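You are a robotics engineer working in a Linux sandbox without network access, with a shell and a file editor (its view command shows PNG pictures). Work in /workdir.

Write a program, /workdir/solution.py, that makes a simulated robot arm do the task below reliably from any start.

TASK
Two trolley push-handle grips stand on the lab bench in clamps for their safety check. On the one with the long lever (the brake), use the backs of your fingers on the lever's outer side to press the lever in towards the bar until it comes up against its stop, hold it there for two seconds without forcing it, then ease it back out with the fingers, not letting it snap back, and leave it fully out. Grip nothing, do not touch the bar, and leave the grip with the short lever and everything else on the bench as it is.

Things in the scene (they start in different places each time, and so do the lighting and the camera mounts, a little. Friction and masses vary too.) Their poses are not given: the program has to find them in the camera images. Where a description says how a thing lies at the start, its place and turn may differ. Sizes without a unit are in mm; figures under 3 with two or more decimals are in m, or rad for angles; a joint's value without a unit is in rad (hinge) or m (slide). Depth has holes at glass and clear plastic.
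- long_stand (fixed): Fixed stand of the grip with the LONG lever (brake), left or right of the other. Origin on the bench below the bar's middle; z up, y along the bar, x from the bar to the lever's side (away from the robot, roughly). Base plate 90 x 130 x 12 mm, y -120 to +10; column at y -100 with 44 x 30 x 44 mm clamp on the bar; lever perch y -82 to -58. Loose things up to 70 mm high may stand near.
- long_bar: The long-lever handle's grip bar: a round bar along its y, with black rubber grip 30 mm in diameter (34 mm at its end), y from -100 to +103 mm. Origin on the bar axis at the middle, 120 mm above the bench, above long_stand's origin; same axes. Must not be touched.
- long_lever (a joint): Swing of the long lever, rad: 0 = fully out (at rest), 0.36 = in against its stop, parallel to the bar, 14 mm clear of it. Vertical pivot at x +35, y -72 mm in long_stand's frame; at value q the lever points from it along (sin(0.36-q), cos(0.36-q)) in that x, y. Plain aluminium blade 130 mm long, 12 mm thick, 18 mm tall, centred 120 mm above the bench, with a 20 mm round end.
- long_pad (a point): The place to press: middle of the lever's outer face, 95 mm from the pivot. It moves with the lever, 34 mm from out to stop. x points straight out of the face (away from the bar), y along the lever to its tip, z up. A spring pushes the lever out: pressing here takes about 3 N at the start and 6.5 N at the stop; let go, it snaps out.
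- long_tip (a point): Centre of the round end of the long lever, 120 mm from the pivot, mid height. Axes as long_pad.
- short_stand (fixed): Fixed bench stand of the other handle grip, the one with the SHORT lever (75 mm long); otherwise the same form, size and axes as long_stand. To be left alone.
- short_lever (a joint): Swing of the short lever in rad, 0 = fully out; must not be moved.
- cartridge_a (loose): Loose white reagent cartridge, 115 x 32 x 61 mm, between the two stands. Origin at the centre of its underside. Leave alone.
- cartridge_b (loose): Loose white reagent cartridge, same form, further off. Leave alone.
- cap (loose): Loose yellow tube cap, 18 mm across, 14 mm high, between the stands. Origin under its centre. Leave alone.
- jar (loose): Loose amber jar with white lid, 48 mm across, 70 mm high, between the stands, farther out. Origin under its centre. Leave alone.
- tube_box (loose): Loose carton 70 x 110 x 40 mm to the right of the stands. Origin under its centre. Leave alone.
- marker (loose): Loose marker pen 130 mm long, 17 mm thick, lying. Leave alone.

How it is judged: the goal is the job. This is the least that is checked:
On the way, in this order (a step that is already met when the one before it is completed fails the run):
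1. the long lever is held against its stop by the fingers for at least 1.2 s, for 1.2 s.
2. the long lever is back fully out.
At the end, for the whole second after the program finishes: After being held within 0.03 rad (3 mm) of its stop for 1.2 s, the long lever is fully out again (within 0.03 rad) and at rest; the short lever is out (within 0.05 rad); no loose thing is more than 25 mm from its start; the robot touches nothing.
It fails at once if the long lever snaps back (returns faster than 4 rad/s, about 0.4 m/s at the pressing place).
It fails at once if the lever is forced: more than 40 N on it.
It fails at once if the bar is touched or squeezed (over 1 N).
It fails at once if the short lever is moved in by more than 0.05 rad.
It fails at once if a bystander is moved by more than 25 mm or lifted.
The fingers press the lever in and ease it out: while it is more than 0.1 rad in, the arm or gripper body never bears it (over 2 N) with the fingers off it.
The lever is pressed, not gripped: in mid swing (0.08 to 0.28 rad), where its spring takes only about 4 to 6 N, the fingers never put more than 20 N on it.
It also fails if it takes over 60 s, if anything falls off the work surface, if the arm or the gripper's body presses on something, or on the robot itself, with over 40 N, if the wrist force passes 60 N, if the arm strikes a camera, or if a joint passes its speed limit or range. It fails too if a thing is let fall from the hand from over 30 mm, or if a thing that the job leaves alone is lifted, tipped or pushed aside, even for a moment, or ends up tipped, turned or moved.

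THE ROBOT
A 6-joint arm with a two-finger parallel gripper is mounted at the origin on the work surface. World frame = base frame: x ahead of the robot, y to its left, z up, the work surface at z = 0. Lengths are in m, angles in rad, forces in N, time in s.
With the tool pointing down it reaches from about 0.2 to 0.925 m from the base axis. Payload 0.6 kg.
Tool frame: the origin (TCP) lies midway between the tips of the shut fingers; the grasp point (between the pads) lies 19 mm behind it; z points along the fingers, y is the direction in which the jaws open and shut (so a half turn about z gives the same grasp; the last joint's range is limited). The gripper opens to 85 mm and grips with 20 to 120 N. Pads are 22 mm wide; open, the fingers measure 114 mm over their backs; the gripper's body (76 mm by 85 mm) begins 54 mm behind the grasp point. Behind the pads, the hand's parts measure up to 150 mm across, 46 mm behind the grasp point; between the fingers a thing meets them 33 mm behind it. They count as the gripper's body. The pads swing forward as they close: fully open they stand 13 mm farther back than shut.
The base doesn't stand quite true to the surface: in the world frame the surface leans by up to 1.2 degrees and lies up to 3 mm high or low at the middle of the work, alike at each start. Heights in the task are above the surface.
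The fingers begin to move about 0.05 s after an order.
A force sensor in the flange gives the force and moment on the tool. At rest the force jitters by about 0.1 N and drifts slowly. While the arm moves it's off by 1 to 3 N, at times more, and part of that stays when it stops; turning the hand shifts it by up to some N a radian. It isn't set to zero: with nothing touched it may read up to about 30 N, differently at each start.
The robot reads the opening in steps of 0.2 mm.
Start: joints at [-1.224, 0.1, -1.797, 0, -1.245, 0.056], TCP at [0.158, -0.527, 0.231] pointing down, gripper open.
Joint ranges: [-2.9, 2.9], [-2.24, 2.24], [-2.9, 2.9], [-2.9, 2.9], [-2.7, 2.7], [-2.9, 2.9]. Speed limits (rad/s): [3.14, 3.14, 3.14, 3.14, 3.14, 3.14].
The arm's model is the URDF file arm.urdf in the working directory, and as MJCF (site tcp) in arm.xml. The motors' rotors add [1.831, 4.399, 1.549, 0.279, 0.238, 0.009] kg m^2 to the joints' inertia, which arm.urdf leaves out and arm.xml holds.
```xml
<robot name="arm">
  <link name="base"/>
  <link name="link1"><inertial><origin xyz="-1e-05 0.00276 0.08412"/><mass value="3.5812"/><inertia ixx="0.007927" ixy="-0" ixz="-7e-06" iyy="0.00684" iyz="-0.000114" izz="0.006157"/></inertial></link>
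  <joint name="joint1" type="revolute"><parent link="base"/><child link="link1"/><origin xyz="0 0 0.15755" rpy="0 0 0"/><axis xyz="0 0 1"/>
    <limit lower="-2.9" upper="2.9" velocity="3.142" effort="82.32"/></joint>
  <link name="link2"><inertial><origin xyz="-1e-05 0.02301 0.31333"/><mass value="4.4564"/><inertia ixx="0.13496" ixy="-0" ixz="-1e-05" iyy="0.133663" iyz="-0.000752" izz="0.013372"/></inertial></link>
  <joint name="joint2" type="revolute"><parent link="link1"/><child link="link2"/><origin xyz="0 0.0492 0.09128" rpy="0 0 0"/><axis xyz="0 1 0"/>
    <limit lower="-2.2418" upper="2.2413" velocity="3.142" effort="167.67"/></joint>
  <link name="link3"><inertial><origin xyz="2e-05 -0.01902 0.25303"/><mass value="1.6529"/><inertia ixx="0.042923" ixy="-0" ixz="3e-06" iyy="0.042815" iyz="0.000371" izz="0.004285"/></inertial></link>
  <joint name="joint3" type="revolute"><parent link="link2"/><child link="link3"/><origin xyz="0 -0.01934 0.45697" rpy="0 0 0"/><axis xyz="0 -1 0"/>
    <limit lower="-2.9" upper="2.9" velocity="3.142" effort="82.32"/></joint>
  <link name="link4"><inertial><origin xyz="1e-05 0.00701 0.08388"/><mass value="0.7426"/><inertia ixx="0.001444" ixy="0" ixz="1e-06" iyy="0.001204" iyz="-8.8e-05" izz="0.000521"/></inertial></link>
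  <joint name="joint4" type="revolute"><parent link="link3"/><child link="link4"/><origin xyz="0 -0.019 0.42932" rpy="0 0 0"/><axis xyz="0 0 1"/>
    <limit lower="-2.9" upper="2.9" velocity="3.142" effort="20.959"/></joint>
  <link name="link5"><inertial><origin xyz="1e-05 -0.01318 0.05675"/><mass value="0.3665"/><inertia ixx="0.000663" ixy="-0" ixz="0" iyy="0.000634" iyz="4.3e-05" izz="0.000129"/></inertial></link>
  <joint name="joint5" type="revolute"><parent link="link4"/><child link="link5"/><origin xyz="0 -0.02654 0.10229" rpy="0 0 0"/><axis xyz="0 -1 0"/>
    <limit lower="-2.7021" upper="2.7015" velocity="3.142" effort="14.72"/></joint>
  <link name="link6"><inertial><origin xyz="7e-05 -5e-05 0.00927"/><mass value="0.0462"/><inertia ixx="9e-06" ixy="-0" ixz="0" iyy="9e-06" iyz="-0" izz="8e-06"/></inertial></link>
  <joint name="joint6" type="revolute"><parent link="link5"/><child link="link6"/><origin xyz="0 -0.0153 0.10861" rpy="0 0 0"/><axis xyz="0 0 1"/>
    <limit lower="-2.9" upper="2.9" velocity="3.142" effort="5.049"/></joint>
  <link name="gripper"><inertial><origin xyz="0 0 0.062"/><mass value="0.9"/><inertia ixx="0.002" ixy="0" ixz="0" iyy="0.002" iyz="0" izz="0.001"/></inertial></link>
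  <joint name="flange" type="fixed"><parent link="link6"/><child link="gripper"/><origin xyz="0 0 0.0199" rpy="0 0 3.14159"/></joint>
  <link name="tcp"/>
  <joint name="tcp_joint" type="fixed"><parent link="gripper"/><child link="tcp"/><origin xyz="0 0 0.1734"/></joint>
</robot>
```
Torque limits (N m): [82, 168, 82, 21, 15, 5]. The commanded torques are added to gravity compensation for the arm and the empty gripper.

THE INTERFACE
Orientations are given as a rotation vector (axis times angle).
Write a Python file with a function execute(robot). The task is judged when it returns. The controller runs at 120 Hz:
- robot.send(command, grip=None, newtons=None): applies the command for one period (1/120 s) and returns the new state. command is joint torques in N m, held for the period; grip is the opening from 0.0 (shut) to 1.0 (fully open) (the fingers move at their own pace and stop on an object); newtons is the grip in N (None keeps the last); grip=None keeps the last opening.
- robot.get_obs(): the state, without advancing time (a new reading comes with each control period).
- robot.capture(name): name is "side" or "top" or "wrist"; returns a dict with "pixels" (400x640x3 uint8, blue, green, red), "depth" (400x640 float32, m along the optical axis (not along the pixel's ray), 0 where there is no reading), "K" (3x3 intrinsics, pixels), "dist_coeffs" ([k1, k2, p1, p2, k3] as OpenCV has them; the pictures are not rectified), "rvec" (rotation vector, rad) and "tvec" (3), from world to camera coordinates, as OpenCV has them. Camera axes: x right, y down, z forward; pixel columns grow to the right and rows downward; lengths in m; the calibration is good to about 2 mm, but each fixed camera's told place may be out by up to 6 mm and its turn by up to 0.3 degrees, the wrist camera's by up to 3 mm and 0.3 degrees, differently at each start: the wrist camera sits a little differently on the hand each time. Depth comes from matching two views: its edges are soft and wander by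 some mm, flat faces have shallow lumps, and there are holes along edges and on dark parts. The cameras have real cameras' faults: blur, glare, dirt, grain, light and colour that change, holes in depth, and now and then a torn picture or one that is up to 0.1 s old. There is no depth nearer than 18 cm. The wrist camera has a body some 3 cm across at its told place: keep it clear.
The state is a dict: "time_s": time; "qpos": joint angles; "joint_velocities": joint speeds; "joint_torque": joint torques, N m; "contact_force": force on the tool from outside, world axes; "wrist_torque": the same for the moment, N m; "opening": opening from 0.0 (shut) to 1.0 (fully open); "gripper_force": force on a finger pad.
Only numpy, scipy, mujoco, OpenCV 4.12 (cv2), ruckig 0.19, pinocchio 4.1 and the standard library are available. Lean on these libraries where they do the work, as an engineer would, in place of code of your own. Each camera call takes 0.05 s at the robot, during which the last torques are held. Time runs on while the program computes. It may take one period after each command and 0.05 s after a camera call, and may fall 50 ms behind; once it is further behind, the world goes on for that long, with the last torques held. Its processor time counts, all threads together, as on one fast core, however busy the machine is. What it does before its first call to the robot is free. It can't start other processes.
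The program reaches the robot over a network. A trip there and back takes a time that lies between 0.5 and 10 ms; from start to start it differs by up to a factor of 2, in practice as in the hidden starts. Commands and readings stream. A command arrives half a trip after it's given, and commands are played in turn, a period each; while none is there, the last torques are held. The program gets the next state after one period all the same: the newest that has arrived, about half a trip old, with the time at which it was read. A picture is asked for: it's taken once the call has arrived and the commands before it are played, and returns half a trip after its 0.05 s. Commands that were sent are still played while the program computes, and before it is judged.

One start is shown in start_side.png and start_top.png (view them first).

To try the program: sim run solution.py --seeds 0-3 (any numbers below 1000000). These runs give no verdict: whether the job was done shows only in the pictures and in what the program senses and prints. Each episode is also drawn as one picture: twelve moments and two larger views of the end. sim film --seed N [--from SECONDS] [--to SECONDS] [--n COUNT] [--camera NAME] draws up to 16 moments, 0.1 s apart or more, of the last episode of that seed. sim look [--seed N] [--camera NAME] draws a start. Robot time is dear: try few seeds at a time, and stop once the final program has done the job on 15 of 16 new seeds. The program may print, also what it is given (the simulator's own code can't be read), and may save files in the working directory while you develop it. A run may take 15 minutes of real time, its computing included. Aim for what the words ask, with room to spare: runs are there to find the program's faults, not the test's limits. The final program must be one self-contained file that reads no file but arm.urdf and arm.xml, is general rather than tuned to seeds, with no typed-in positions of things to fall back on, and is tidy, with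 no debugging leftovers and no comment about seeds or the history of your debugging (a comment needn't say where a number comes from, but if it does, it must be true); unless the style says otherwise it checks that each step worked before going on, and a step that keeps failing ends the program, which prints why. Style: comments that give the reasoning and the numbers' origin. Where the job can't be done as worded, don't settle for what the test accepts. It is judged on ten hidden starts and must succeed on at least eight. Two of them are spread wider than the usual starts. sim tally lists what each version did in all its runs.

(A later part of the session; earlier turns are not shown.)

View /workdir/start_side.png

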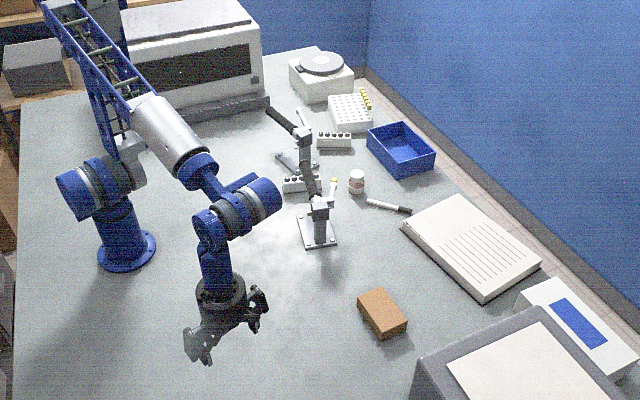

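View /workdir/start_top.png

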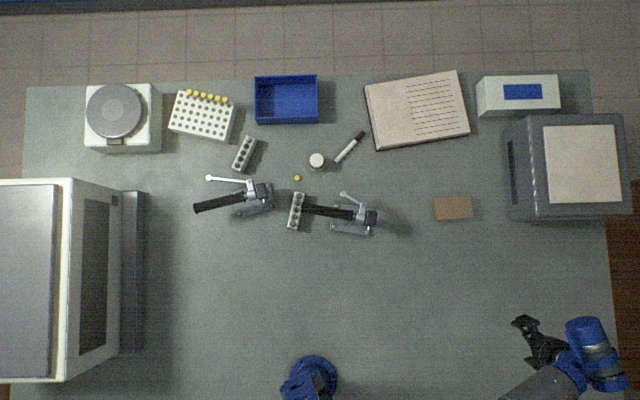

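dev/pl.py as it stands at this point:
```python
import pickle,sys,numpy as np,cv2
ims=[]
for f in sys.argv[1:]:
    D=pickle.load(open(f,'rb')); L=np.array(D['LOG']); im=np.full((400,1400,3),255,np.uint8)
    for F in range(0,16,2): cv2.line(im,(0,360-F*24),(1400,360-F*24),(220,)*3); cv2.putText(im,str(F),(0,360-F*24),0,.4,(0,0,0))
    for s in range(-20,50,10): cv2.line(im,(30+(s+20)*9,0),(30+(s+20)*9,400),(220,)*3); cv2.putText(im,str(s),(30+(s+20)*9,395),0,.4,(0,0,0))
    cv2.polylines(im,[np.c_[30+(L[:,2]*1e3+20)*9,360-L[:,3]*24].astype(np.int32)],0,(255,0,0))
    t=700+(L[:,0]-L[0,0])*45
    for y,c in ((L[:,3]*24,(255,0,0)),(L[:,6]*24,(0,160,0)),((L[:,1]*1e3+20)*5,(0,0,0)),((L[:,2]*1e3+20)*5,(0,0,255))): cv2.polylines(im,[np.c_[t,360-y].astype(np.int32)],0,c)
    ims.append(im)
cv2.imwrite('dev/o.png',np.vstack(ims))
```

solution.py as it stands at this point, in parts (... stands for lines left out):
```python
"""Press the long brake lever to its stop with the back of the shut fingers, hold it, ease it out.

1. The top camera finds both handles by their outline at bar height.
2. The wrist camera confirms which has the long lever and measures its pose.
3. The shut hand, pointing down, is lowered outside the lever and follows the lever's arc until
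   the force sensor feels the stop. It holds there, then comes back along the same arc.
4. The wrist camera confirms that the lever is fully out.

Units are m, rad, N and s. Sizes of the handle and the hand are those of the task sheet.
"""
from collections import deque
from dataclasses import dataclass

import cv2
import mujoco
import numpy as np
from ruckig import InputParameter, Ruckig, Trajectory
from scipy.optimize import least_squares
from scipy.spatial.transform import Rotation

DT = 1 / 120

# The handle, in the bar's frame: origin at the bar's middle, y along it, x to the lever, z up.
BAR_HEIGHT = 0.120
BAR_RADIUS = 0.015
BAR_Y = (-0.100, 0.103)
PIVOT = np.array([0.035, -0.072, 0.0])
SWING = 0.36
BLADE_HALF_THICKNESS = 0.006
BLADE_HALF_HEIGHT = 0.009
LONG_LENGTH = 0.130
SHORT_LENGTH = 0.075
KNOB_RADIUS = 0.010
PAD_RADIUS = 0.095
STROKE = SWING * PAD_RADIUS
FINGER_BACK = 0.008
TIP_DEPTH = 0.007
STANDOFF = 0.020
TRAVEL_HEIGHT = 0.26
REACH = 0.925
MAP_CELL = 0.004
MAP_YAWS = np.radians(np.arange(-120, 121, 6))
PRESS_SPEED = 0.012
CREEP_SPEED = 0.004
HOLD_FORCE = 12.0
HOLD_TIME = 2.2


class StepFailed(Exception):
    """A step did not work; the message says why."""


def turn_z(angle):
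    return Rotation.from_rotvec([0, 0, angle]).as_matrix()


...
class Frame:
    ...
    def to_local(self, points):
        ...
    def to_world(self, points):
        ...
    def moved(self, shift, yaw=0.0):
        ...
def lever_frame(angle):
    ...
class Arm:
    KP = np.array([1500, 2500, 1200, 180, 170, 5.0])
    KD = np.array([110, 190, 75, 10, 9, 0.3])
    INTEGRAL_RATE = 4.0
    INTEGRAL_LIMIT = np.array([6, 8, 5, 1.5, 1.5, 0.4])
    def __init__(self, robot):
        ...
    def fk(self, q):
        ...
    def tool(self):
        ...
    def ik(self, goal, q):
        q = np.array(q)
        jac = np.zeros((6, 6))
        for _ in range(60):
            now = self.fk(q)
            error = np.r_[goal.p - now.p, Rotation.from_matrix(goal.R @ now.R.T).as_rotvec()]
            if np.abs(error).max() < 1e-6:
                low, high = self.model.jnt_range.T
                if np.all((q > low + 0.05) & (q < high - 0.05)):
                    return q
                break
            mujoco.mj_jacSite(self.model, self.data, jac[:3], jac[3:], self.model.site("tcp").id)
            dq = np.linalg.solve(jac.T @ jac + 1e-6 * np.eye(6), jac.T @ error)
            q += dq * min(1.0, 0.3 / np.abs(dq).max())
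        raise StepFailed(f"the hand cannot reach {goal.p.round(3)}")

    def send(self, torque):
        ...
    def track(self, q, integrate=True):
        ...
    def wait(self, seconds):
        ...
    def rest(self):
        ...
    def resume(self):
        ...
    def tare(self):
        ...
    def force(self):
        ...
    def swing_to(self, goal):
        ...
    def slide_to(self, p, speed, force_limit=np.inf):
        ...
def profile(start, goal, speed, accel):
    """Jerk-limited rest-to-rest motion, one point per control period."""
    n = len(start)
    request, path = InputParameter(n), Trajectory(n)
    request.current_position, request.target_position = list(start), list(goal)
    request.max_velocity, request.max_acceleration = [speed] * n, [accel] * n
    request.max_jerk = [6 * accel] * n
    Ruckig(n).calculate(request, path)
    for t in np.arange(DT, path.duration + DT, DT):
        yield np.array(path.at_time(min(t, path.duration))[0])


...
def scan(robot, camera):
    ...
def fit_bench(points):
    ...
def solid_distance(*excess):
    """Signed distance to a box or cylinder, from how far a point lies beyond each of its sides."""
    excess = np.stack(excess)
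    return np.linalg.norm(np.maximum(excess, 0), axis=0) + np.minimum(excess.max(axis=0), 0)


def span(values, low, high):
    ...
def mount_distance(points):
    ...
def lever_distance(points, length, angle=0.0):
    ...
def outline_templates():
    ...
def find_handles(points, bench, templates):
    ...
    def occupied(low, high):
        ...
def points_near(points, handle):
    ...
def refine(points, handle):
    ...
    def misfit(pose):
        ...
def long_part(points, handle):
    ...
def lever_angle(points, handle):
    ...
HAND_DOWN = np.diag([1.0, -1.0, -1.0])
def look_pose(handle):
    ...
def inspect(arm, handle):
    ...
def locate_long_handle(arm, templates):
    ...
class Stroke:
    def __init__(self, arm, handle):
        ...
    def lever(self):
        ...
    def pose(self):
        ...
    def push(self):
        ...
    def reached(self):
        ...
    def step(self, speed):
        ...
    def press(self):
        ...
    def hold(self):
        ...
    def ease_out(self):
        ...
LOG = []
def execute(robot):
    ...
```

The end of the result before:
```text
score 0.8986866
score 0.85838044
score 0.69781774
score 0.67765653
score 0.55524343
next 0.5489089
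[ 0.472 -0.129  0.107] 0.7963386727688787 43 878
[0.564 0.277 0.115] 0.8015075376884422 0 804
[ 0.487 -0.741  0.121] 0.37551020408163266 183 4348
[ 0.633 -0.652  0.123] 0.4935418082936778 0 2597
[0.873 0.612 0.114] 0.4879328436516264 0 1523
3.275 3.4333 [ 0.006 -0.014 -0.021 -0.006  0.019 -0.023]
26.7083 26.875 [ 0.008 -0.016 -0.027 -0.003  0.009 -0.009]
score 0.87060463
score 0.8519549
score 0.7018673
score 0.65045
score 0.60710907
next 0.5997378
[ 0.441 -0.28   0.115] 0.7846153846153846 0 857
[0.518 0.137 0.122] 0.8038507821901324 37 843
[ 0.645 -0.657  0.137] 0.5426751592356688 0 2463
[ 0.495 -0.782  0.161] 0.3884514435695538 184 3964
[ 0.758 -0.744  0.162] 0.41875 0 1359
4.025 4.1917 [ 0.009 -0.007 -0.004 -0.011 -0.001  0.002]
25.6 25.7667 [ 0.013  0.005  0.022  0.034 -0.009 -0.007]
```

```bash
cd /workdir; cat > solution.py <<'E'
"""Press the long brake lever to its stop with the back of the shut fingers, hold it, ease it out.

1. The top camera finds both handles by their outline at bar height.
2. The wrist camera confirms which one has the long lever and measures its pose.
3. The shut hand, pointing down, is lowered outside the lever and follows the lever's arc until
   it feels the stop. It holds there, then comes back along the same arc.
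4. The wrist camera confirms that the lever is fully out.

Units are m, rad, N and s.
"""
from collections import deque
from dataclasses import dataclass

import cv2
import mujoco
import numpy as np
from ruckig import InputParameter, Ruckig, Trajectory
from scipy.optimize import least_squares
from scipy.spatial.transform import Rotation

DT = 1 / 120

# The handle, from the task sheet, in the bar's frame: origin at the bar's middle, y along the
# bar, x to the lever's side, z up.
BAR_HEIGHT = 0.120
BAR_RADIUS = 0.015
BAR_Y = (-0.100, 0.103)
PIVOT = np.array([0.035, -0.072, 0.0])
SWING = 0.36
BLADE_HALF_THICKNESS = 0.006
BLADE_HALF_HEIGHT = 0.009
LONG_LENGTH = 0.130
SHORT_LENGTH = 0.075
KNOB_RADIUS = 0.010
PAD_RADIUS = 0.095
STROKE = SWING * PAD_RADIUS
ANGLE_TOLERANCE = 0.03

# The search map covers the arm's reach in cells about as wide as a top-camera pixel (3 mm).
# Levers face roughly away from the robot, so a third of the circle need not be searched.
REACH = 0.925
MAP_CELL = 0.004
MAP_YAWS = np.radians(np.arange(-120, 121, 6))

# Measured by touch: a shut finger's back is flat, 14 mm from the tool's axis, from about 11 mm to
# at least 36 mm behind the tip. With the tip 12 mm below the lever's middle, the blade's top edge
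# lies 10 mm onto that flat, and the tip stays 38 mm above the tallest loose thing.
FINGER_BACK = 0.014
TIP_DEPTH = 0.012
STANDOFF = 0.012        # gap to the lever on the way down: over twice the wrist camera's error
TRAVEL_HEIGHT = 0.26    # of the fingertips: 0.12 m over the clamps, and far enough off for depth
HAND_DOWN = np.diag([1.0, -1.0, -1.0])

SWING_SPEED = 0.012     # 0.13 rad/s at the lever, against 4 rad/s for snapping back
CREEP_SPEED = 0.004     # for building up force on the stop
STROKE_ACCEL = 0.08
SPRING_FORCE = 6.5      # at the stop (task sheet)
HOLD_FORCE = 11.0       # spring + the sensor's 3 N error + 1.5 N to spare; forcing begins at 40 N
BUMP_FORCE = 10.0       # well over the sensor's error while the arm moves
TOUCH_FORCE = 0.5       # a pad reads 0 when free and about 1.5 N with the lever on its back
HOLD_TIME = 2.0
LATEST_RETRY = 33.0     # a second try takes up to about 25 s of the 60 s allowed


class StepFailed(Exception):
    """A step did not work; the message says why."""


def turn_z(angle):
    cos, sin = np.cos(angle), np.sin(angle)
    return np.array([[cos, -sin, 0], [sin, cos, 0], [0, 0, 1]])


@dataclass
class Frame:
    """A pose: origin p, axes in the columns of R."""
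    p: np.ndarray
    R: np.ndarray

    def to_local(self, points):
        return (points - self.p) @ self.R

    def moved(self, shift, yaw=0.0):
        """This frame shifted along its own axes, then turned about its own z."""
        return Frame(self.p + self.R @ shift, self.R @ turn_z(yaw))


# The lever at rest in the bar's frame: origin at the pivot, x out of its outer face, y to its tip.
LEVER_OUT = Frame(PIVOT, turn_z(-SWING))


# ------------------------------------------------------------------------------------------ arm

def profile(start, goal, speed, accel):
    """Jerk-limited rest-to-rest motion, one point per control period."""
    n = len(start)
    request, path = InputParameter(n), Trajectory(n)
    request.current_position, request.target_position = list(start), list(goal)
    request.max_velocity, request.max_acceleration = [speed] * n, [accel] * n
    request.max_jerk = [6 * accel] * n
    Ruckig(n).calculate(request, path)
    for t in np.arange(DT, path.duration + DT, DT):
        yield np.array(path.at_time(min(t, path.duration))[0])


class Arm:
    """Joint PID control with inertia feedforward. The fingers are kept shut throughout."""

    # KD over each joint's inertia is about 30 rad/s, slow enough for the network's delay. The
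    # hand then gives about 0.5 mm per N sideways, so meeting the stop builds force gradually.
    KP = np.array([1500, 2500, 1200, 180, 170, 5.0])
    KD = np.array([110, 190, 75, 10, 9, 0.3])
    # The integral only has to beat joint friction, which reaches about 2 N m in the big joints.
    INTEGRAL_RATE = 4.0
    INTEGRAL_LIMIT = np.array([6, 8, 5, 1.5, 1.5, 0.4])

    def __init__(self, robot):
        self.robot = robot
        self.model = mujoco.MjModel.from_xml_path("arm.xml")
        self.data = mujoco.MjData(self.model)
        self.obs = robot.get_obs()
        self.q_ref = np.array(self.obs["qpos"])
        self.v_ref = np.zeros(6)
        self.integral = np.zeros(6)
        self.forces = deque(maxlen=8)
        self.force_zero = np.zeros(3)

    def fk(self, q):
        self.data.qpos[:] = q
        mujoco.mj_kinematics(self.model, self.data)
        mujoco.mj_comPos(self.model, self.data)
        site = self.data.site("tcp")
        return Frame(site.xpos.copy(), site.xmat.reshape(3, 3).copy())

    def tool(self):
        return self.fk(self.obs["qpos"])

    def ik(self, goal, q):
        """Joint angles for a tool pose, by Newton steps from q."""
        q = np.array(q)
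        jac = np.zeros((6, 6))
        for _ in range(60):
            now = self.fk(q)
            error = np.r_[goal.p - now.p, Rotation.from_matrix(goal.R @ now.R.T).as_rotvec()]
            if np.abs(error).max() < 1e-6:
                low, high = self.model.jnt_range.T
                if np.all((q > low + 0.05) & (q < high - 0.05)):
                    return q
                break
            mujoco.mj_jacSite(self.model, self.data, jac[:3], jac[3:], self.model.site("tcp").id)
            dq = np.linalg.solve(jac.T @ jac + 1e-6 * np.eye(6), jac.T @ error)
            q += dq * min(1.0, 0.3 / np.abs(dq).max())
        raise StepFailed(f"the hand cannot reach {goal.p.round(3)}")

    def send(self, torque):
        self.obs = self.robot.send(torque, grip=0.0, newtons=40)
        self.forces.append(self.obs["contact_force"])

    def track(self, q, integrate=True):
        """One control period towards q. In contact the integral must be off, or it winds up."""
        v = (q - self.q_ref) / DT
        accel = np.clip((v - self.v_ref) / DT, -4, 4)
        error = self.q_ref - self.obs["qpos"]
        if integrate:
            self.integral = np.clip(self.integral + self.INTEGRAL_RATE * DT * self.KP * error,
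                                    -self.INTEGRAL_LIMIT, self.INTEGRAL_LIMIT)
        self.fk(self.obs["qpos"])
        mujoco.mj_crb(self.model, self.data)
        inertial = np.zeros(6)
        mujoco.mj_mulM(self.model, self.data, inertial, accel)
        damping = self.KD * (self.v_ref - self.obs["joint_velocities"])
        self.q_ref, self.v_ref = q, v
        self.send(inertial + self.KP * error + damping + self.integral)

    def settle(self):
        """Stand still for longer than a picture can be old (0.1 s)."""
        for _ in range(round(0.35 / DT)):
            self.track(self.q_ref)

    def park(self):
        """Leave the arm to gravity compensation and friction, which hold it during image work."""
        self.settle()
        self.integral[:] = 0
        self.send(np.zeros(6))

    def tare(self):
        self.settle()
        self.force_zero = np.mean(self.forces, axis=0)

    def force(self):
        return np.mean(self.forces, axis=0) - self.force_zero

    def swing_to(self, goal):
        """Joint move between two poses at travel height."""
        guess = self.q_ref.copy()
        guess[0], guess[5] = np.arctan2(goal.p[1], goal.p[0]), 0.0
        for q in profile(self.q_ref, self.ik(goal, guess), speed=1.0, accel=2.5):
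            self.track(q)
        if np.linalg.norm(self.tool().p - goal.p) > 0.01:
            raise StepFailed(f"the hand did not arrive at {goal.p.round(3)}")

    def slide_to(self, p, speed, force_limit=np.inf):
        """Straight move without turning. Returns False if it was cut short by a bump."""
        start = self.fk(self.q_ref)
        line = p - start.p
        length = max(np.linalg.norm(line), 1e-9)
        for done, in profile([0.0], [length], speed, accel=0.3):
            self.track(self.ik(Frame(start.p + line * done / length, start.R), self.q_ref))
            if np.linalg.norm(self.force()) > force_limit:
                return False
        return True

    def rise(self):
        self.slide_to(np.r_[self.fk(self.q_ref).p[:2], TRAVEL_HEIGHT], speed=0.12)


# ------------------------------------------------------------------------------- handle's shape

def span(values, low, high):
    """How far the values lie outside an interval; negative inside it."""
    return np.maximum(low - values, values - high)


def solid_distance(*excess):
    """Signed distance to a box or cylinder, from how far a point lies beyond each of its sides."""
    excess = np.stack(excess)
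    return np.linalg.norm(np.maximum(excess, 0), axis=0) + np.minimum(excess.max(axis=0), 0)


def handle_distance(points, lever_length):
    """Signed distance from points in the bar's frame to a handle whose lever is out."""
    x, y, z = points.T
    bar = solid_distance(np.hypot(x, z) - BAR_RADIUS, span(y, *BAR_Y))
    clamp = solid_distance(np.abs(x) - 0.022, span(y, -0.115, -0.085), np.abs(z) - 0.022)
    # The sheet gives only the perch's y; its width and height are as wrist depth shows them.
    perch = solid_distance(span(x, -0.018, 0.045), span(y, -0.082, -0.058), np.abs(z) - 0.015)
    x, y, z = LEVER_OUT.to_local(points).T
    knob_y, beyond_top = lever_length - KNOB_RADIUS, np.abs(z) - BLADE_HALF_HEIGHT
    blade = solid_distance(np.abs(x) - BLADE_HALF_THICKNESS, span(y, 0, knob_y), beyond_top)
    knob = solid_distance(np.hypot(x, y - knob_y) - KNOB_RADIUS, beyond_top)
    return np.min([bar, clamp, perch, blade, knob], axis=0)


def outline_templates():
    """One plan-view template per yaw: reward what both handles share, punish a filled margin.

    A perfect match scores 1. The margin counts double, so the edge of a big box scores low.
    """
    offsets = np.arange(-36, 37) * MAP_CELL
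    grid = np.stack(np.meshgrid(offsets, offsets, [0.0], indexing="ij"), axis=-1).reshape(-1, 3)
    templates = []
    for yaw in MAP_YAWS:
        turned = grid @ turn_z(yaw)
        shared = handle_distance(turned, SHORT_LENGTH)
        solid = shared < 0
        margin = (handle_distance(turned, LONG_LENGTH) > 0.008) & (shared < 0.024)
        template = solid / solid.sum() - 2 * margin / margin.sum()
        templates.append(template.reshape(len(offsets), -1).astype(np.float32))
    return templates


# --------------------------------------------------------------------------------------- vision

def scan(arm, camera):
    """World points from the median of three depth pictures, which outvotes one torn picture."""
    arm.park()
    shots = [arm.robot.capture(camera) for _ in range(3)]
    depth = np.sort([shot["depth"] for shot in shots], axis=0)[1]
    rows, cols = np.nonzero(depth)
    if len(rows) == 0:
        raise StepFailed(f"the {camera} camera gives no depth")
    shot = shots[-1]
    pixels = np.c_[cols, rows].astype(np.float32)[:, None]
    rays = cv2.undistortPoints(pixels, np.array(shot["K"]), np.array(shot["dist_coeffs"]))[:, 0]
    points = np.c_[rays, np.ones(len(rays))] * depth[rows, cols, None]
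    return (points - np.ravel(shot["tvec"])) @ cv2.Rodrigues(np.array(shot["rvec"]))[0]


def fit_bench(points):
    """The bench's frame. The first band covers its 1.2 degree lean; the later ones shed clutter."""
    near = points[::10]
    near = near[np.hypot(near[:, 0], near[:, 1]) < REACH]
    design = np.c_[near[:, :2], np.ones(len(near))]
    plane = np.zeros(3)
    for band in (0.025, 0.012, 0.008, 0.006):
        inside = np.abs(near[:, 2] - design @ plane) < band
        if inside.sum() < 500:
            raise StepFailed("the bench does not show in the depth picture")
        plane = np.linalg.lstsq(design[inside], near[inside, 2], rcond=None)[0]
    lean = Rotation.from_rotvec([plane[1], -plane[0], 0]).as_matrix()
    return Frame(np.array([0, 0, plane[2]]), lean)


def match_outlines(points, templates):
    """Rough poses of up to three things that look like a handle from above."""
    bench = fit_bench(points)
    local = bench.to_local(points)
    corner = np.array([0.0, -REACH])
    shape = (round(REACH / MAP_CELL), round(2 * REACH / MAP_CELL))
    index = np.round((local[:, :2] - corner) / MAP_CELL).astype(int)
    on_map = np.all((index >= 0) & (index < shape), axis=1)

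    def occupied(low, high):
        cells = np.zeros(shape, np.uint8)
        cells[tuple(index[on_map & (span(local[:, 2], low, high) < 0)].T)] = 1
        return cells

    # A handle's top is 0.129 to 0.142 high and loose things end at 0.07. The flanks of taller
    # things also cross the band between, so cells beside them are dropped.
    level = cv2.morphologyEx(occupied(0.10, 0.16), cv2.MORPH_CLOSE, np.ones((3, 3), np.uint8))
    level[cv2.dilate(occupied(0.175, 0.50), np.ones((7, 7), np.uint8)) > 0] = 0
    scores = np.array([cv2.filter2D(level, cv2.CV_32F, template, borderType=cv2.BORDER_CONSTANT)
                       for template in templates])
    best = scores.max(axis=0)

    handles = []
    while len(handles) < 3 and best.max() > 0.45:
        i, j = np.unravel_index(best.argmax(), shape)
        shift = np.r_[corner + MAP_CELL * np.array([i, j]), BAR_HEIGHT]
        handles.append(bench.moved(shift, MAP_YAWS[scores[:, i, j].argmax()]))
        cv2.circle(best, (int(j), int(i)), round(0.12 / MAP_CELL), 0, -1)
    return handles


def points_near(points, handle):
    """The points at bar height in a box around the handle, in the bar's frame."""
    local = handle.to_local(points)
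    x, y, z = local.T
    return local[(span(x, -0.05, 0.11) < 0) & (np.abs(y) < 0.135) & (span(z, -0.015, 0.04) < 0)]


def fit_handle(points, handle):
    """Fit the handle's shape to the points. Returns the pose, or None if it is no handle."""
    local = points_near(points, handle)
    if len(local) < 150:
        return None
    local = local[::len(local) // 1500 + 1]

    def misfit(pose):
        return handle_distance((local - pose[:3]) @ turn_z(pose[3]), LONG_LENGTH)

    # The wide loss pulls in a rough guess; the narrow one then ignores depth's soft edges.
    pose = np.zeros(4)
    for scale in (0.005, 0.0015):
        pose = least_squares(misfit, pose, loss="cauchy", f_scale=scale,
                             x_scale=[1, 1, 1, 10], ftol=1e-4, max_nfev=20).x
    # Measured share of points within 4 mm: about 0.8 (top) or over 0.95 (wrist) on a handle, up
    # to 0.55 on bench equipment.
    if np.mean(np.abs(misfit(pose)) < 0.004) < 0.62:
        return None
    return handle.moved(pose[:3], pose[3])


def long_blade_angles(points, handle):
    """The lever angle of each point on the top of the blade, past where the short lever ends."""
    x, y, z = (points_near(points, handle) - PIVOT).T
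    radius, angle = np.hypot(x, y), SWING - np.arctan2(x, y)
    return angle[(span(radius, SHORT_LENGTH + 0.010, LONG_LENGTH) < 0)
                 & (span(angle, -0.15, SWING + 0.06) < 0)
                 & (np.abs(z - BLADE_HALF_HEIGHT) < 0.008)]


def survey(arm, templates):
    """Both handles as the top camera sees them, the likelier long-lever one first."""
    handles = []
    for _ in range(3):
        points = scan(arm, "top")
        fits = [fit_handle(points, rough) for rough in match_outlines(points, templates)]
        fits = [fit for fit in fits if fit is not None][:2]
        if len(fits) >= len(handles):
            handles = sorted(fits, key=lambda fit: -len(long_blade_angles(points, fit)))
        if len(handles) == 2:
            break
    if not handles:
        raise StepFailed("the top camera finds no handle")
    return handles


def inspect(arm, handle):
    """Look from close by. Returns the handle's pose and its long lever's angle (None if unseen)."""
    # The camera sits 71 mm along the tool's x and -24 mm along its y. These shifts put it over
    # the lever, with the whole handle clear of the fingers; the second moves any glare.
    for shift_x, shift_y in ((-0.015, -0.024), (-0.030, 0.010)):
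        view = handle.moved([shift_x, shift_y, TRAVEL_HEIGHT - BAR_HEIGHT])
        arm.swing_to(Frame(view.p, view.R @ HAND_DOWN))
        points = scan(arm, "wrist")
        fit = fit_handle(points, handle)
        if fit is not None:
            angles = long_blade_angles(points, fit)
            if len(angles) > 200:   # that stretch of blade covers about 1000 pixels from here
                return fit, np.median(angles)
    return handle, None


def find_long_handle(arm, templates):
    handles = survey(arm, templates)
    arm.rise()
    for rough in handles:
        handle, angle = inspect(arm, rough)
        if angle is not None and abs(angle) < 2 * ANGLE_TOLERANCE:
            print(f"Long-lever handle at {handle.p.round(3)}, lever at {angle:.3f} rad.")
            return handle
    raise StepFailed("the wrist camera finds no handle with a long lever at rest")


# ---------------------------------------------------------------------------------------- press

class Stroke:
    """The hand's path with a finger's back flat on the lever's outer face.

    `travel` is the commanded distance along it: 0 at first touch, STROKE at the stop. In between
    the hand turns with the lever, so nothing slides; before and after, the path is straight.
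    """

    def __init__(self, arm, handle):
        self.arm, self.handle = arm, handle
        self.travel, self.speed = -STANDOFF, 0.0
        # Either finger will do: take the one that keeps the last joint nearer its middle.
        faces_left = np.cross(handle.p, handle.R @ turn_z(-SWING / 2)[:, 0])[2] > 0
        self.hand_yaw = -np.pi / 2 if faces_left else np.pi / 2

    def lever(self):
        angle = np.clip(self.travel / PAD_RADIUS, 0, SWING)
        return self.handle.moved(PIVOT, angle - SWING)

    def pose(self):
        straight = self.travel - np.clip(self.travel, 0, STROKE)
        tip = self.lever().moved(
            [BLADE_HALF_THICKNESS + FINGER_BACK - straight, PAD_RADIUS, -TIP_DEPTH], self.hand_yaw)
        return Frame(tip.p, tip.R @ HAND_DOWN)

    def push(self):
        """The force with which the lever pushes back."""
        return self.arm.force() @ self.lever().R[:, 0]

    def reached(self):
        """The measured travel: under load the hand lags the commanded one by some mm."""
        return self.travel - (self.arm.tool().p - self.pose().p) @ self.lever().R[:, 0]

    def touching(self):
        return self.arm.obs["gripper_force"] > TOUCH_FORCE

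    def step(self, speed):
        self.speed += np.clip(speed - self.speed, -STROKE_ACCEL * DT, STROKE_ACCEL * DT)
        self.travel += self.speed * DT
        self.arm.track(self.arm.ik(self.pose(), self.arm.q_ref), integrate=False)

    def lower(self):
        ready = self.pose()
        self.arm.swing_to(Frame(np.r_[ready.p[:2], TRAVEL_HEIGHT], ready.R))
        # Quickly until the tip is 23 mm over the clamps' tops, slowly from there.
        for height, speed in ((TIP_DEPTH + 0.045, 0.12), (0.0, 0.04)):
            self.arm.tare()
            if not self.arm.slide_to(ready.p + [0, 0, height], speed, BUMP_FORCE):
                raise StepFailed("the fingers bumped into something on the way down")
        self.arm.tare()

    def touch(self):
        """Advance to the lever; returns the measured travel at which it was met."""
        while not self.touching():
            if self.travel > STANDOFF or self.push() > SPRING_FORCE:
                raise StepFailed("the finger's back did not meet the lever where it was seen")
            self.step(SWING_SPEED)
        return self.reached()

    def press(self, start):
        """Advance until the force is more than the spring can give, and check the distance."""
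        while self.push() < HOLD_FORCE:
            swung = self.reached() - start
            if swung > STROKE + 0.006 or self.travel > start + STROKE + 0.02:
                raise StepFailed("no stop was felt at the end of the lever's swing")
            self.step(SWING_SPEED if swung < STROKE - 0.003 else CREEP_SPEED)
        swung = self.reached() - start
        if swung < STROKE - ANGLE_TOLERANCE * PAD_RADIUS:
            raise StepFailed(f"the lever stuck after {swung * 1000:.1f} mm")
        print(f"Stop met after {swung * 1000:.1f} mm.")

    def hold(self):
        """Keep HOLD_FORCE on the stop, and check that the lever stays there."""
        places, pushes = [], []
        for _ in range(round(HOLD_TIME / DT)):
            # 1 mm/s per N on the hand's 2 N/mm settles in half a second.
            self.step(np.clip(0.001 * (HOLD_FORCE - self.push()), -CREEP_SPEED, CREEP_SPEED))
            places.append(self.reached())
            pushes.append(self.push())
        if np.ptp(places) > 0.001 or min(pushes) < SPRING_FORCE + 2:
            raise StepFailed("the lever did not stay against its stop")
        print(f"Held for {HOLD_TIME:.1f} s at {min(pushes):.1f} to {max(pushes):.1f} N, "
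              f"moving {np.ptp(places) * 1000:.1f} mm.")

    def ease_out(self):
        """Retrace the path, with the spring keeping the lever on the finger, until well clear."""
        while self.travel > -STANDOFF:
            self.step(-SWING_SPEED)
        while abs(self.speed) > 1e-9:
            self.step(0.0)

    def run(self):
        """The whole stroke. Whatever fails, the lever is eased out before the hand rises."""
        try:
            self.lower()
            self.press(self.touch())
            self.hold()
        finally:
            self.ease_out()
            self.arm.rise()


def work_lever(arm, handle):
    """Run the stroke; if it fails, look again and try once more."""
    try:
        Stroke(arm, handle).run()
    except StepFailed as failure:
        if arm.obs["time_s"] > LATEST_RETRY:
            raise
        print(f"Trying again: {failure}.")
        handle, angle = inspect(arm, handle)
        if angle is None:
            raise StepFailed("the long lever can no longer be seen") from failure
        Stroke(arm, handle).run()


def confirm_out(arm, handle):
    _, angle = inspect(arm, handle)
    if angle is None:
        raise StepFailed("the lever was eased out, but the wrist camera cannot confirm it")
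    if abs(angle) > ANGLE_TOLERANCE:
        raise StepFailed(f"the lever rests {angle:.3f} rad from fully out")
    print(f"Done: the lever is out again, at {angle:.3f} rad.")


def execute(robot):
    cv2.setNumThreads(1)                # every thread's time counts against the control period
    templates = outline_templates()     # computing is free before the first call to the robot
    arm = Arm(robot)
    try:
        handle = find_long_handle(arm, templates)
        work_lever(arm, handle)
        confirm_out(arm, handle)
    except StepFailed as failure:
        print(f"Stopped: {failure}.")
    arm.park()
E
cat > dev/wrap2.py <<'E'

LOG=[]
_step=Stroke.step
def step(self,speed):
    _step(self,speed); LOG.append([self.arm.obs["time_s"], self.travel, self.reached(), self.push(), *self.arm.force(), self.arm.obs['gripper_force']])
Stroke.step=step
E
cat solution.py dev/wrap2.py dev/wrap.py > dev/rec.py; sim run dev/rec.py --seeds 9-12
```

```text
seed 9: ran (29.69 s, 0.69 s of it while the program computed)
  peaks (forces smoothed over 0.04 s; joint_speed as a share of its limit): {'wrist_N': 11.9, 'joint_speed': 0.32}
  printed:
    Long-lever handle at [ 0.442 -0.137  0.119], lever at 0.003 rad.
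    Stop met after 33.8 mm.
    Held for 2.0 s at 10.8 to 11.1 N, moving 0.0 mm.
    Done: the lever is out again, at 0.004 rad.
    dev/r_225139749.pkl
seed 10: ran (29.73 s, 1.22 s of it while the program computed)
  peaks (forces smoothed over 0.04 s; joint_speed as a share of its limit): {'wrist_N': 13.26, 'joint_speed': 0.32}
  printed:
    Long-lever handle at [ 0.483 -0.299  0.113], lever at 0.003 rad.
    Stop met after 34.2 mm.
    Held for 2.0 s at 11.0 to 11.2 N, moving 0.0 mm.
    Done: the lever is out again, at 0.001 rad.
    dev/r_225136328.pkl
seed 11: ran (28.24 s, 0.74 s of it while the program computed)
  peaks (forces smoothed over 0.04 s; joint_speed as a share of its limit): {'wrist_N': 11.58, 'joint_speed': 0.32}
  printed:
    Long-lever handle at [0.541 0.235 0.12 ], lever at 0.002 rad.
    Stop met after 33.3 mm.
    Held for 2.0 s at 10.9 to 11.2 N, moving 0.0 mm.
    Done: the lever is out again, at 0.003 rad.
    dev/r_225136851.pkl
seed 12: ran (29.81 s, 0.5 s of it while the program computed)
  peaks (forces smoothed over 0.04 s; joint_speed as a share of its limit): {'wrist_N': 13.48, 'joint_speed': 0.32}
  printed:
    Long-lever handle at [ 0.537 -0.12   0.121], lever at 0.006 rad.
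    Stop met after 34.0 mm.
    Held for 2.0 s at 11.1 to 11.3 N, moving 0.0 mm.
    Done: the lever is out again, at 0.007 rad.
    dev/r_225146749.pkl
seed 9 drawn, picture: /workdir/pics/film_9_9.png
seed 10 drawn, picture: /workdir/pics/film_9_10.png
seed 11 drawn, picture: /workdir/pics/film_9_11.png
seed 12 drawn, picture: /workdir/pics/film_9_12.png
4 run
```

```bash
cd /workdir; python dev/pl.py dev/r_2251*.pkl; python - <<'E'
import pickle,numpy as np,glob
for f in sorted(glob.glob('dev/r_2251*.pkl')):
    L=np.array(pickle.load(open(f,'rb'))['LOG']); c=L[:,7]>.5; i=np.nonzero(c)[0]
    print(f,'touch',L[i[0],2].round(4),'release',L[i[-1],2].round(4),'gaps',(~c[i[0]:i[-1]]).sum(),'minpad',L[i[0]+20:i[-1]-30,7].min().round(2),'t at stop',(L[:,2]>L[:,2].max()-.0005).sum()/120, L[i[0],0])
E
sim film --seed 9 --from 8 --to 24 --n 9 --camera wrist
```

View /workdir/dev/o.png

View /workdir/pics/film_9_9.png

```text
dev/r_225136328.pkl touch -0.0 release -0.0003 gaps 0 minpad 1.34 t at stop 3.158333333333333 12.0333
dev/r_225136851.pkl touch 0.0002 release 0.0001 gaps 0 minpad 1.45 t at stop 3.0083333333333333 11.8667
dev/r_225139749.pkl touch 0.0031 release 0.0027 gaps 0 minpad 1.37 t at stop 2.9166666666666665 12.125
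dev/r_225146749.pkl touch 0.0032 release 0.0028 gaps 0 minpad 1.33 t at stop 3.2666666666666666 11.9167
picture: /workdir/pics/part_1_9.png
```

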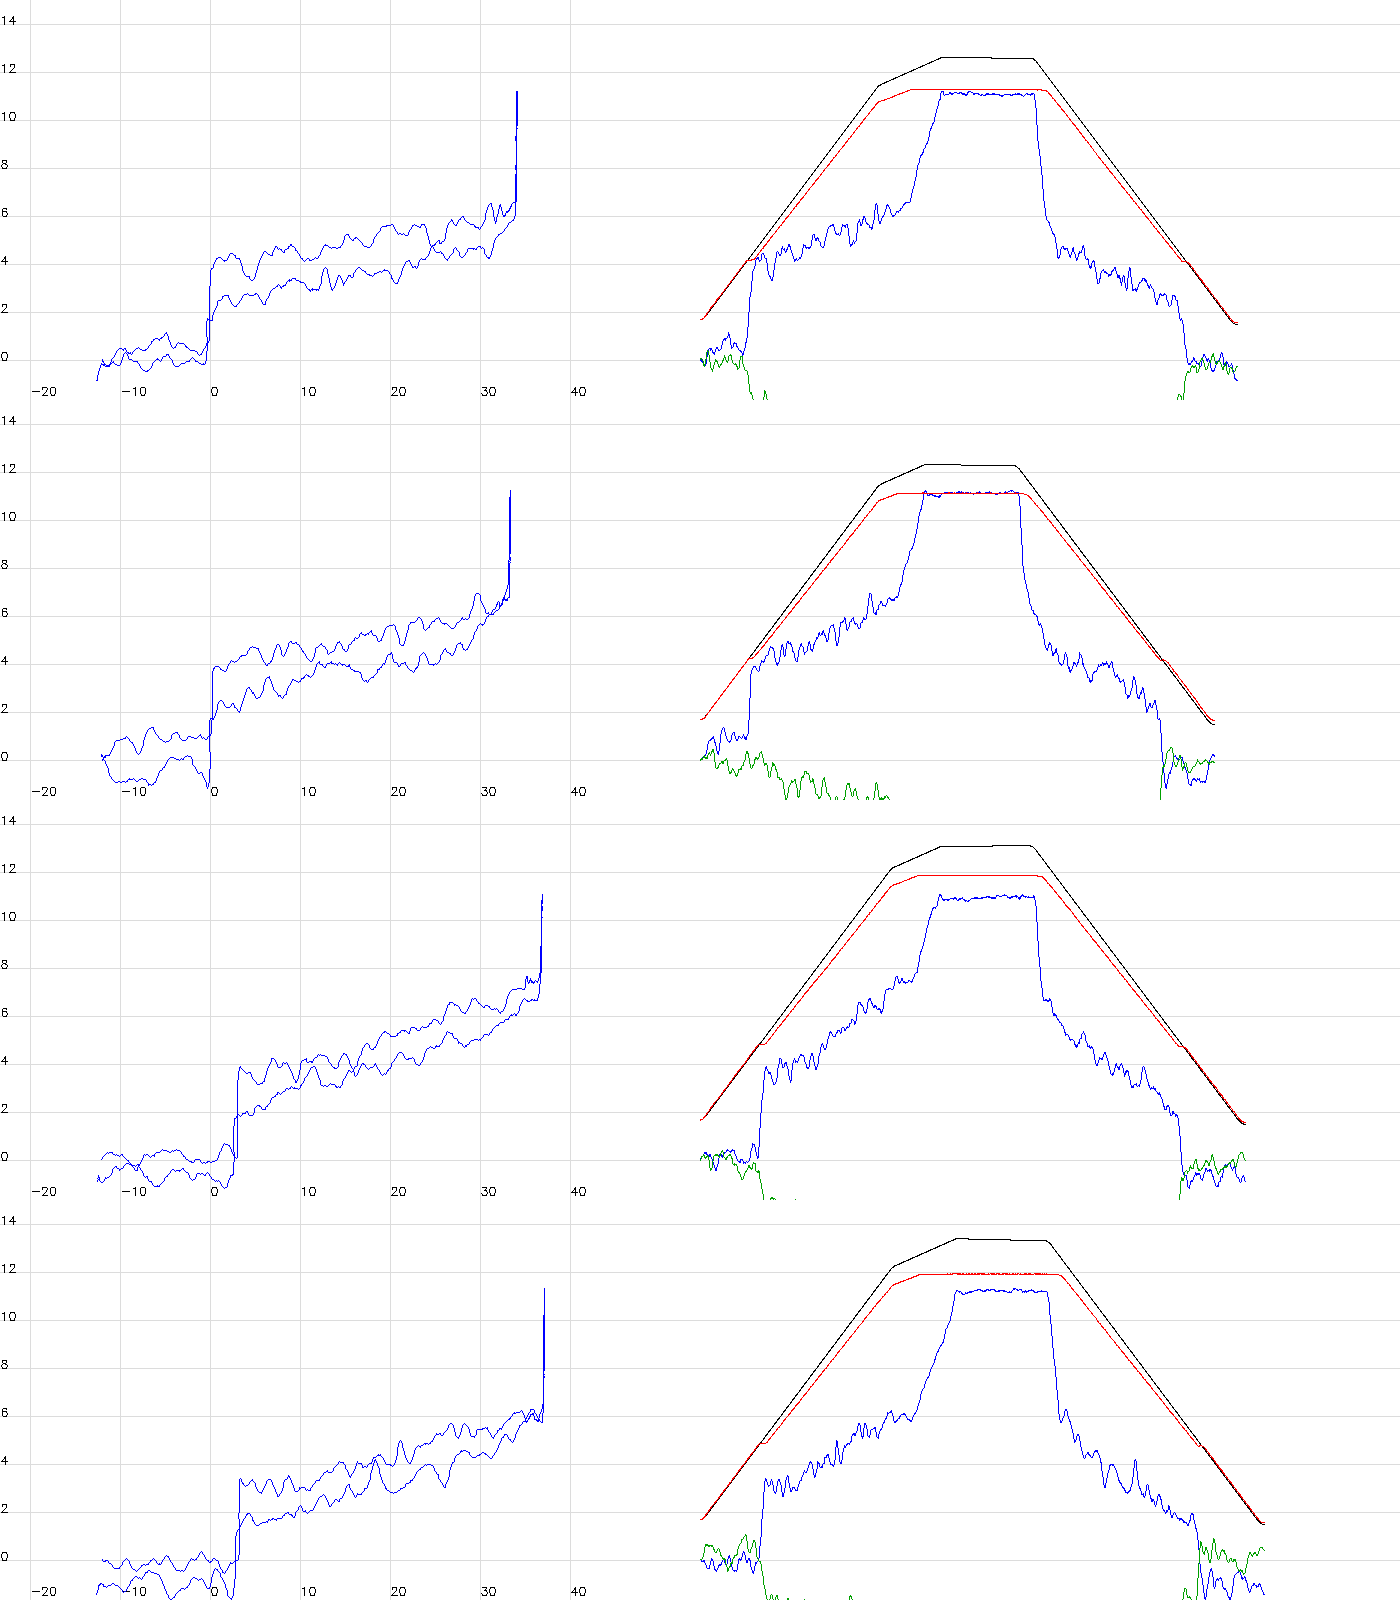

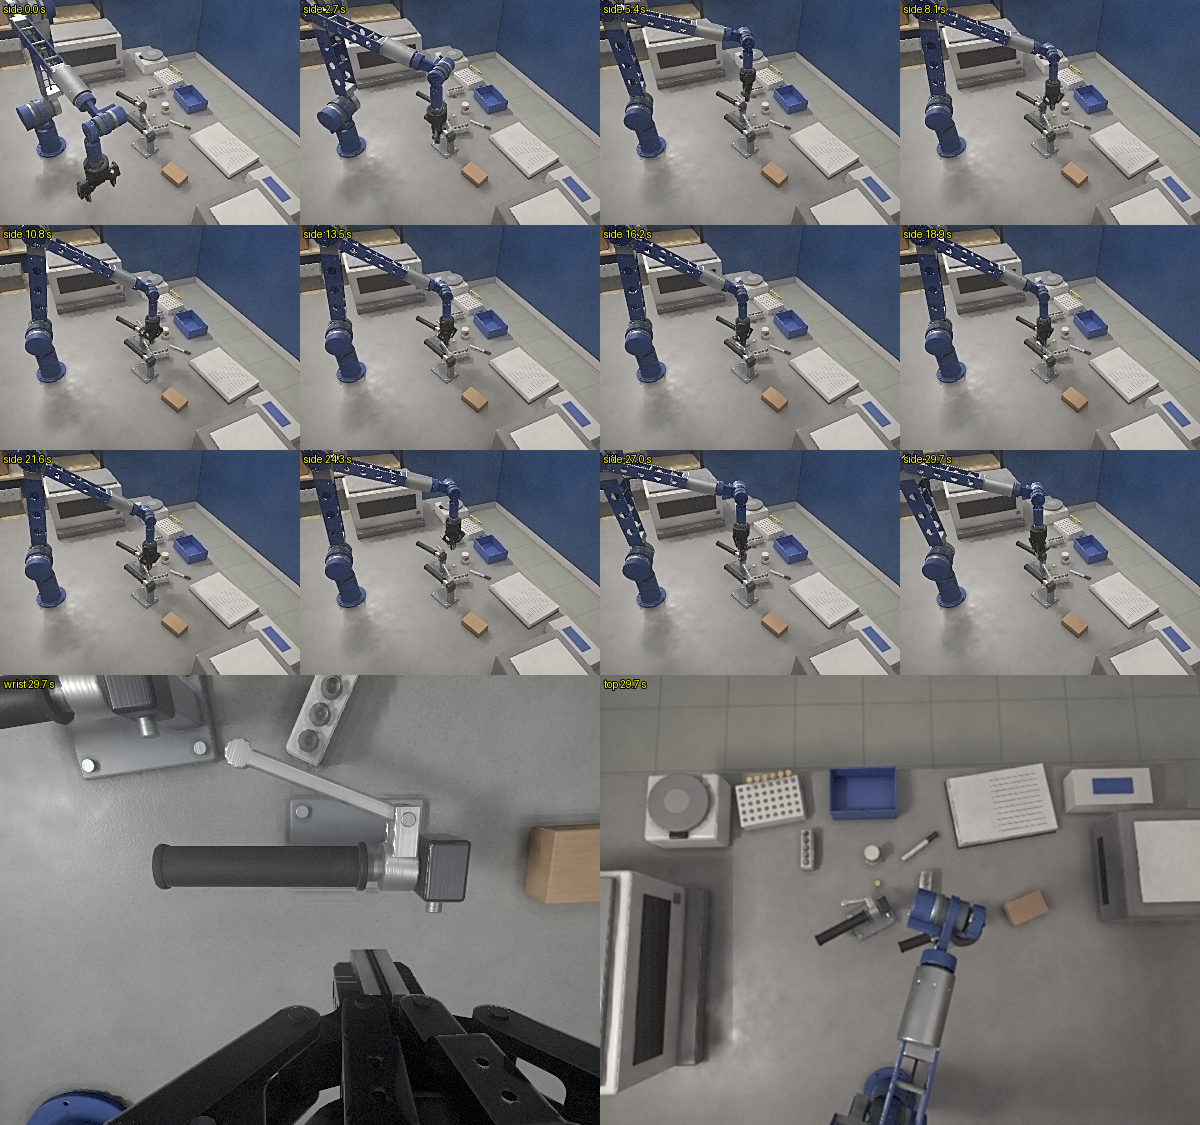

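```bash
cd /workdir; sed -i 's/^LATEST_RETRY = 33.0 .*/LATEST_RETRY = 30.0     # a second try takes about 28 s of the 60 s allowed/' solution.py
python - <<'E'
import pickle,numpy as np,glob,sys
sys.path.insert(0,'.')
from solution import *
class A:
    def __init__(s,l): s.l=list(l); s.robot=s
    def park(s): pass
    def capture(s,n): return s.l.pop(0)
T=outline_templates()
for f in sorted(glob.glob('dev/r_2251*.pkl')):
    C=[c for n,t,c in pickle.load(open(f,'rb'))['C']]; P=scan(A(C[:3]),'top'); H=[fit_handle(P,h) for h in match_outlines(P,T)]
    sh=lambda P,h: np.mean(abs(handle_distance(points_near(P,h),.13))<.004).round(2)
    print(len(C),[(sh(P,h),len(long_blade_angles(P,h))) if h else None for h in H],end=' ')
    h=max([h for h in H if h],key=lambda h:len(long_blade_angles(P,h))); W=scan(A(C[3:6]),'wrist'); h=fit_handle(W,h); print(sh(W,h),len(long_blade_angles(W,h)))
E
sim run solution.py --seeds 1000-1007
```

```text
9 [(np.float64(0.81), 16), (np.float64(0.79), 0), None] 0.98 1047
9 [(np.float64(0.81), 6), (np.float64(0.79), 0), None] 0.97 1034
9 [(np.float64(0.76), 7), (np.float64(0.81), 0), None] 0.86 931
9 [(np.float64(0.78), 11), (np.float64(0.79), 0), None] 0.97 1040
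seed 1000: ran (28.87 s, 0.76 s of it while the program computed)
  peaks (forces smoothed over 0.04 s; joint_speed as a share of its limit): {'wrist_N': 12.85, 'joint_speed': 0.32}
  printed:
    Long-lever handle at [0.527 0.247 0.124], lever at 0.008 rad.
    Stop met after 33.5 mm.
    Held for 2.0 s at 11.0 to 11.2 N, moving 0.0 mm.
    Done: the lever is out again, at 0.003 rad.
seed 1001: ran (27.47 s, 0.35 s of it while the program computed)
  peaks (forces smoothed over 0.04 s; joint_speed as a share of its limit): {'wrist_N': 10.89, 'joint_speed': 0.32}
  printed:
    Long-lever handle at [0.582 0.163 0.122], lever at 0.003 rad.
    Stop met after 33.0 mm.
    Held for 2.0 s at 11.0 to 11.3 N, moving 0.0 mm.
    Done: the lever is out again, at 0.002 rad.
seed 1002: ran (27.94 s, 0.94 s of it while the program computed)
  peaks (forces smoothed over 0.04 s; joint_speed as a share of its limit): {'wrist_N': 12.53, 'joint_speed': 0.32}
  printed:
    Long-lever handle at [ 0.526 -0.239  0.118], lever at 0.004 rad.
    Stop met after 33.8 mm.
    Held for 2.0 s at 10.7 to 11.2 N, moving 0.0 mm.
    Done: the lever is out again, at 0.007 rad.
seed 1003: ran (27.97 s, 0.43 s of it while the program computed)
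  peaks (forces smoothed over 0.04 s; joint_speed as a share of its limit): {'wrist_N': 12.72, 'joint_speed': 0.32}
  printed:
    Long-lever handle at [0.51  0.266 0.123], lever at 0.005 rad.
    Stop met after 33.9 mm.
    Held for 2.0 s at 10.7 to 11.1 N, moving 0.0 mm.
    Done: the lever is out again, at 0.008 rad.
seed 1004: ran (11.1 s, 1.11 s of it while the program computed)
  peaks (forces smoothed over 0.04 s; joint_speed as a share of its limit): {'wrist_N': 1.37, 'joint_speed': 0.32}
  printed:
    Stopped: the wrist camera finds no handle with a long lever at rest.
seed 1005: ran (28.57 s, 0.46 s of it while the program computed)
  peaks (forces smoothed over 0.04 s; joint_speed as a share of its limit): {'wrist_N': 11.18, 'joint_speed': 0.32}
  printed:
    Long-lever handle at [0.488 0.211 0.124], lever at 0.004 rad.
    Stop met after 34.1 mm.
    Held for 2.0 s at 11.0 to 11.3 N, moving 0.0 mm.
    Done: the lever is out again, at 0.003 rad.
seed 1006: ran (30.08 s, 0.92 s of it while the program computed)
  peaks (forces smoothed over 0.04 s; joint_speed as a share of its limit): {'wrist_N': 10.4, 'joint_speed': 0.32}
  printed:
    Long-lever handle at [ 0.591 -0.23   0.115], lever at 0.006 rad.
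    Stop met after 34.4 mm.
    Held for 2.0 s at 10.9 to 11.2 N, moving 0.0 mm.
    Done: the lever is out again, at 0.007 rad.
seed 1007: ran (29.76 s, 0.59 s of it while the program computed)
  peaks (forces smoothed over 0.04 s; joint_speed as a share of its limit): {'wrist_N': 12.16, 'joint_speed': 0.32}
  printed:
    Long-lever handle at [ 0.482 -0.222  0.116], lever at 0.008 rad.
    Stop met after 34.2 mm.
    Held for 2.0 s at 11.1 to 11.3 N, moving 0.0 mm.
    Done: the lever is out again, at 0.001 rad.
seed 1000 drawn, picture: /workdir/pics/film_17_1000.png
seed 1001 drawn, picture: /workdir/pics/film_17_1001.png
seed 1002 drawn, picture: /workdir/pics/film_17_1002.png
seed 1003 drawn, picture: /workdir/pics/film_17_1003.png
seed 1004 drawn, picture: /workdir/pics/film_17_1004.png
seed 1005 drawn, picture: /workdir/pics/film_17_1005.png
seed 1006 drawn, picture: /workdir/pics/film_17_1006.png
seed 1007 drawn, picture: /workdir/pics/film_17_1007.png
8 run
```

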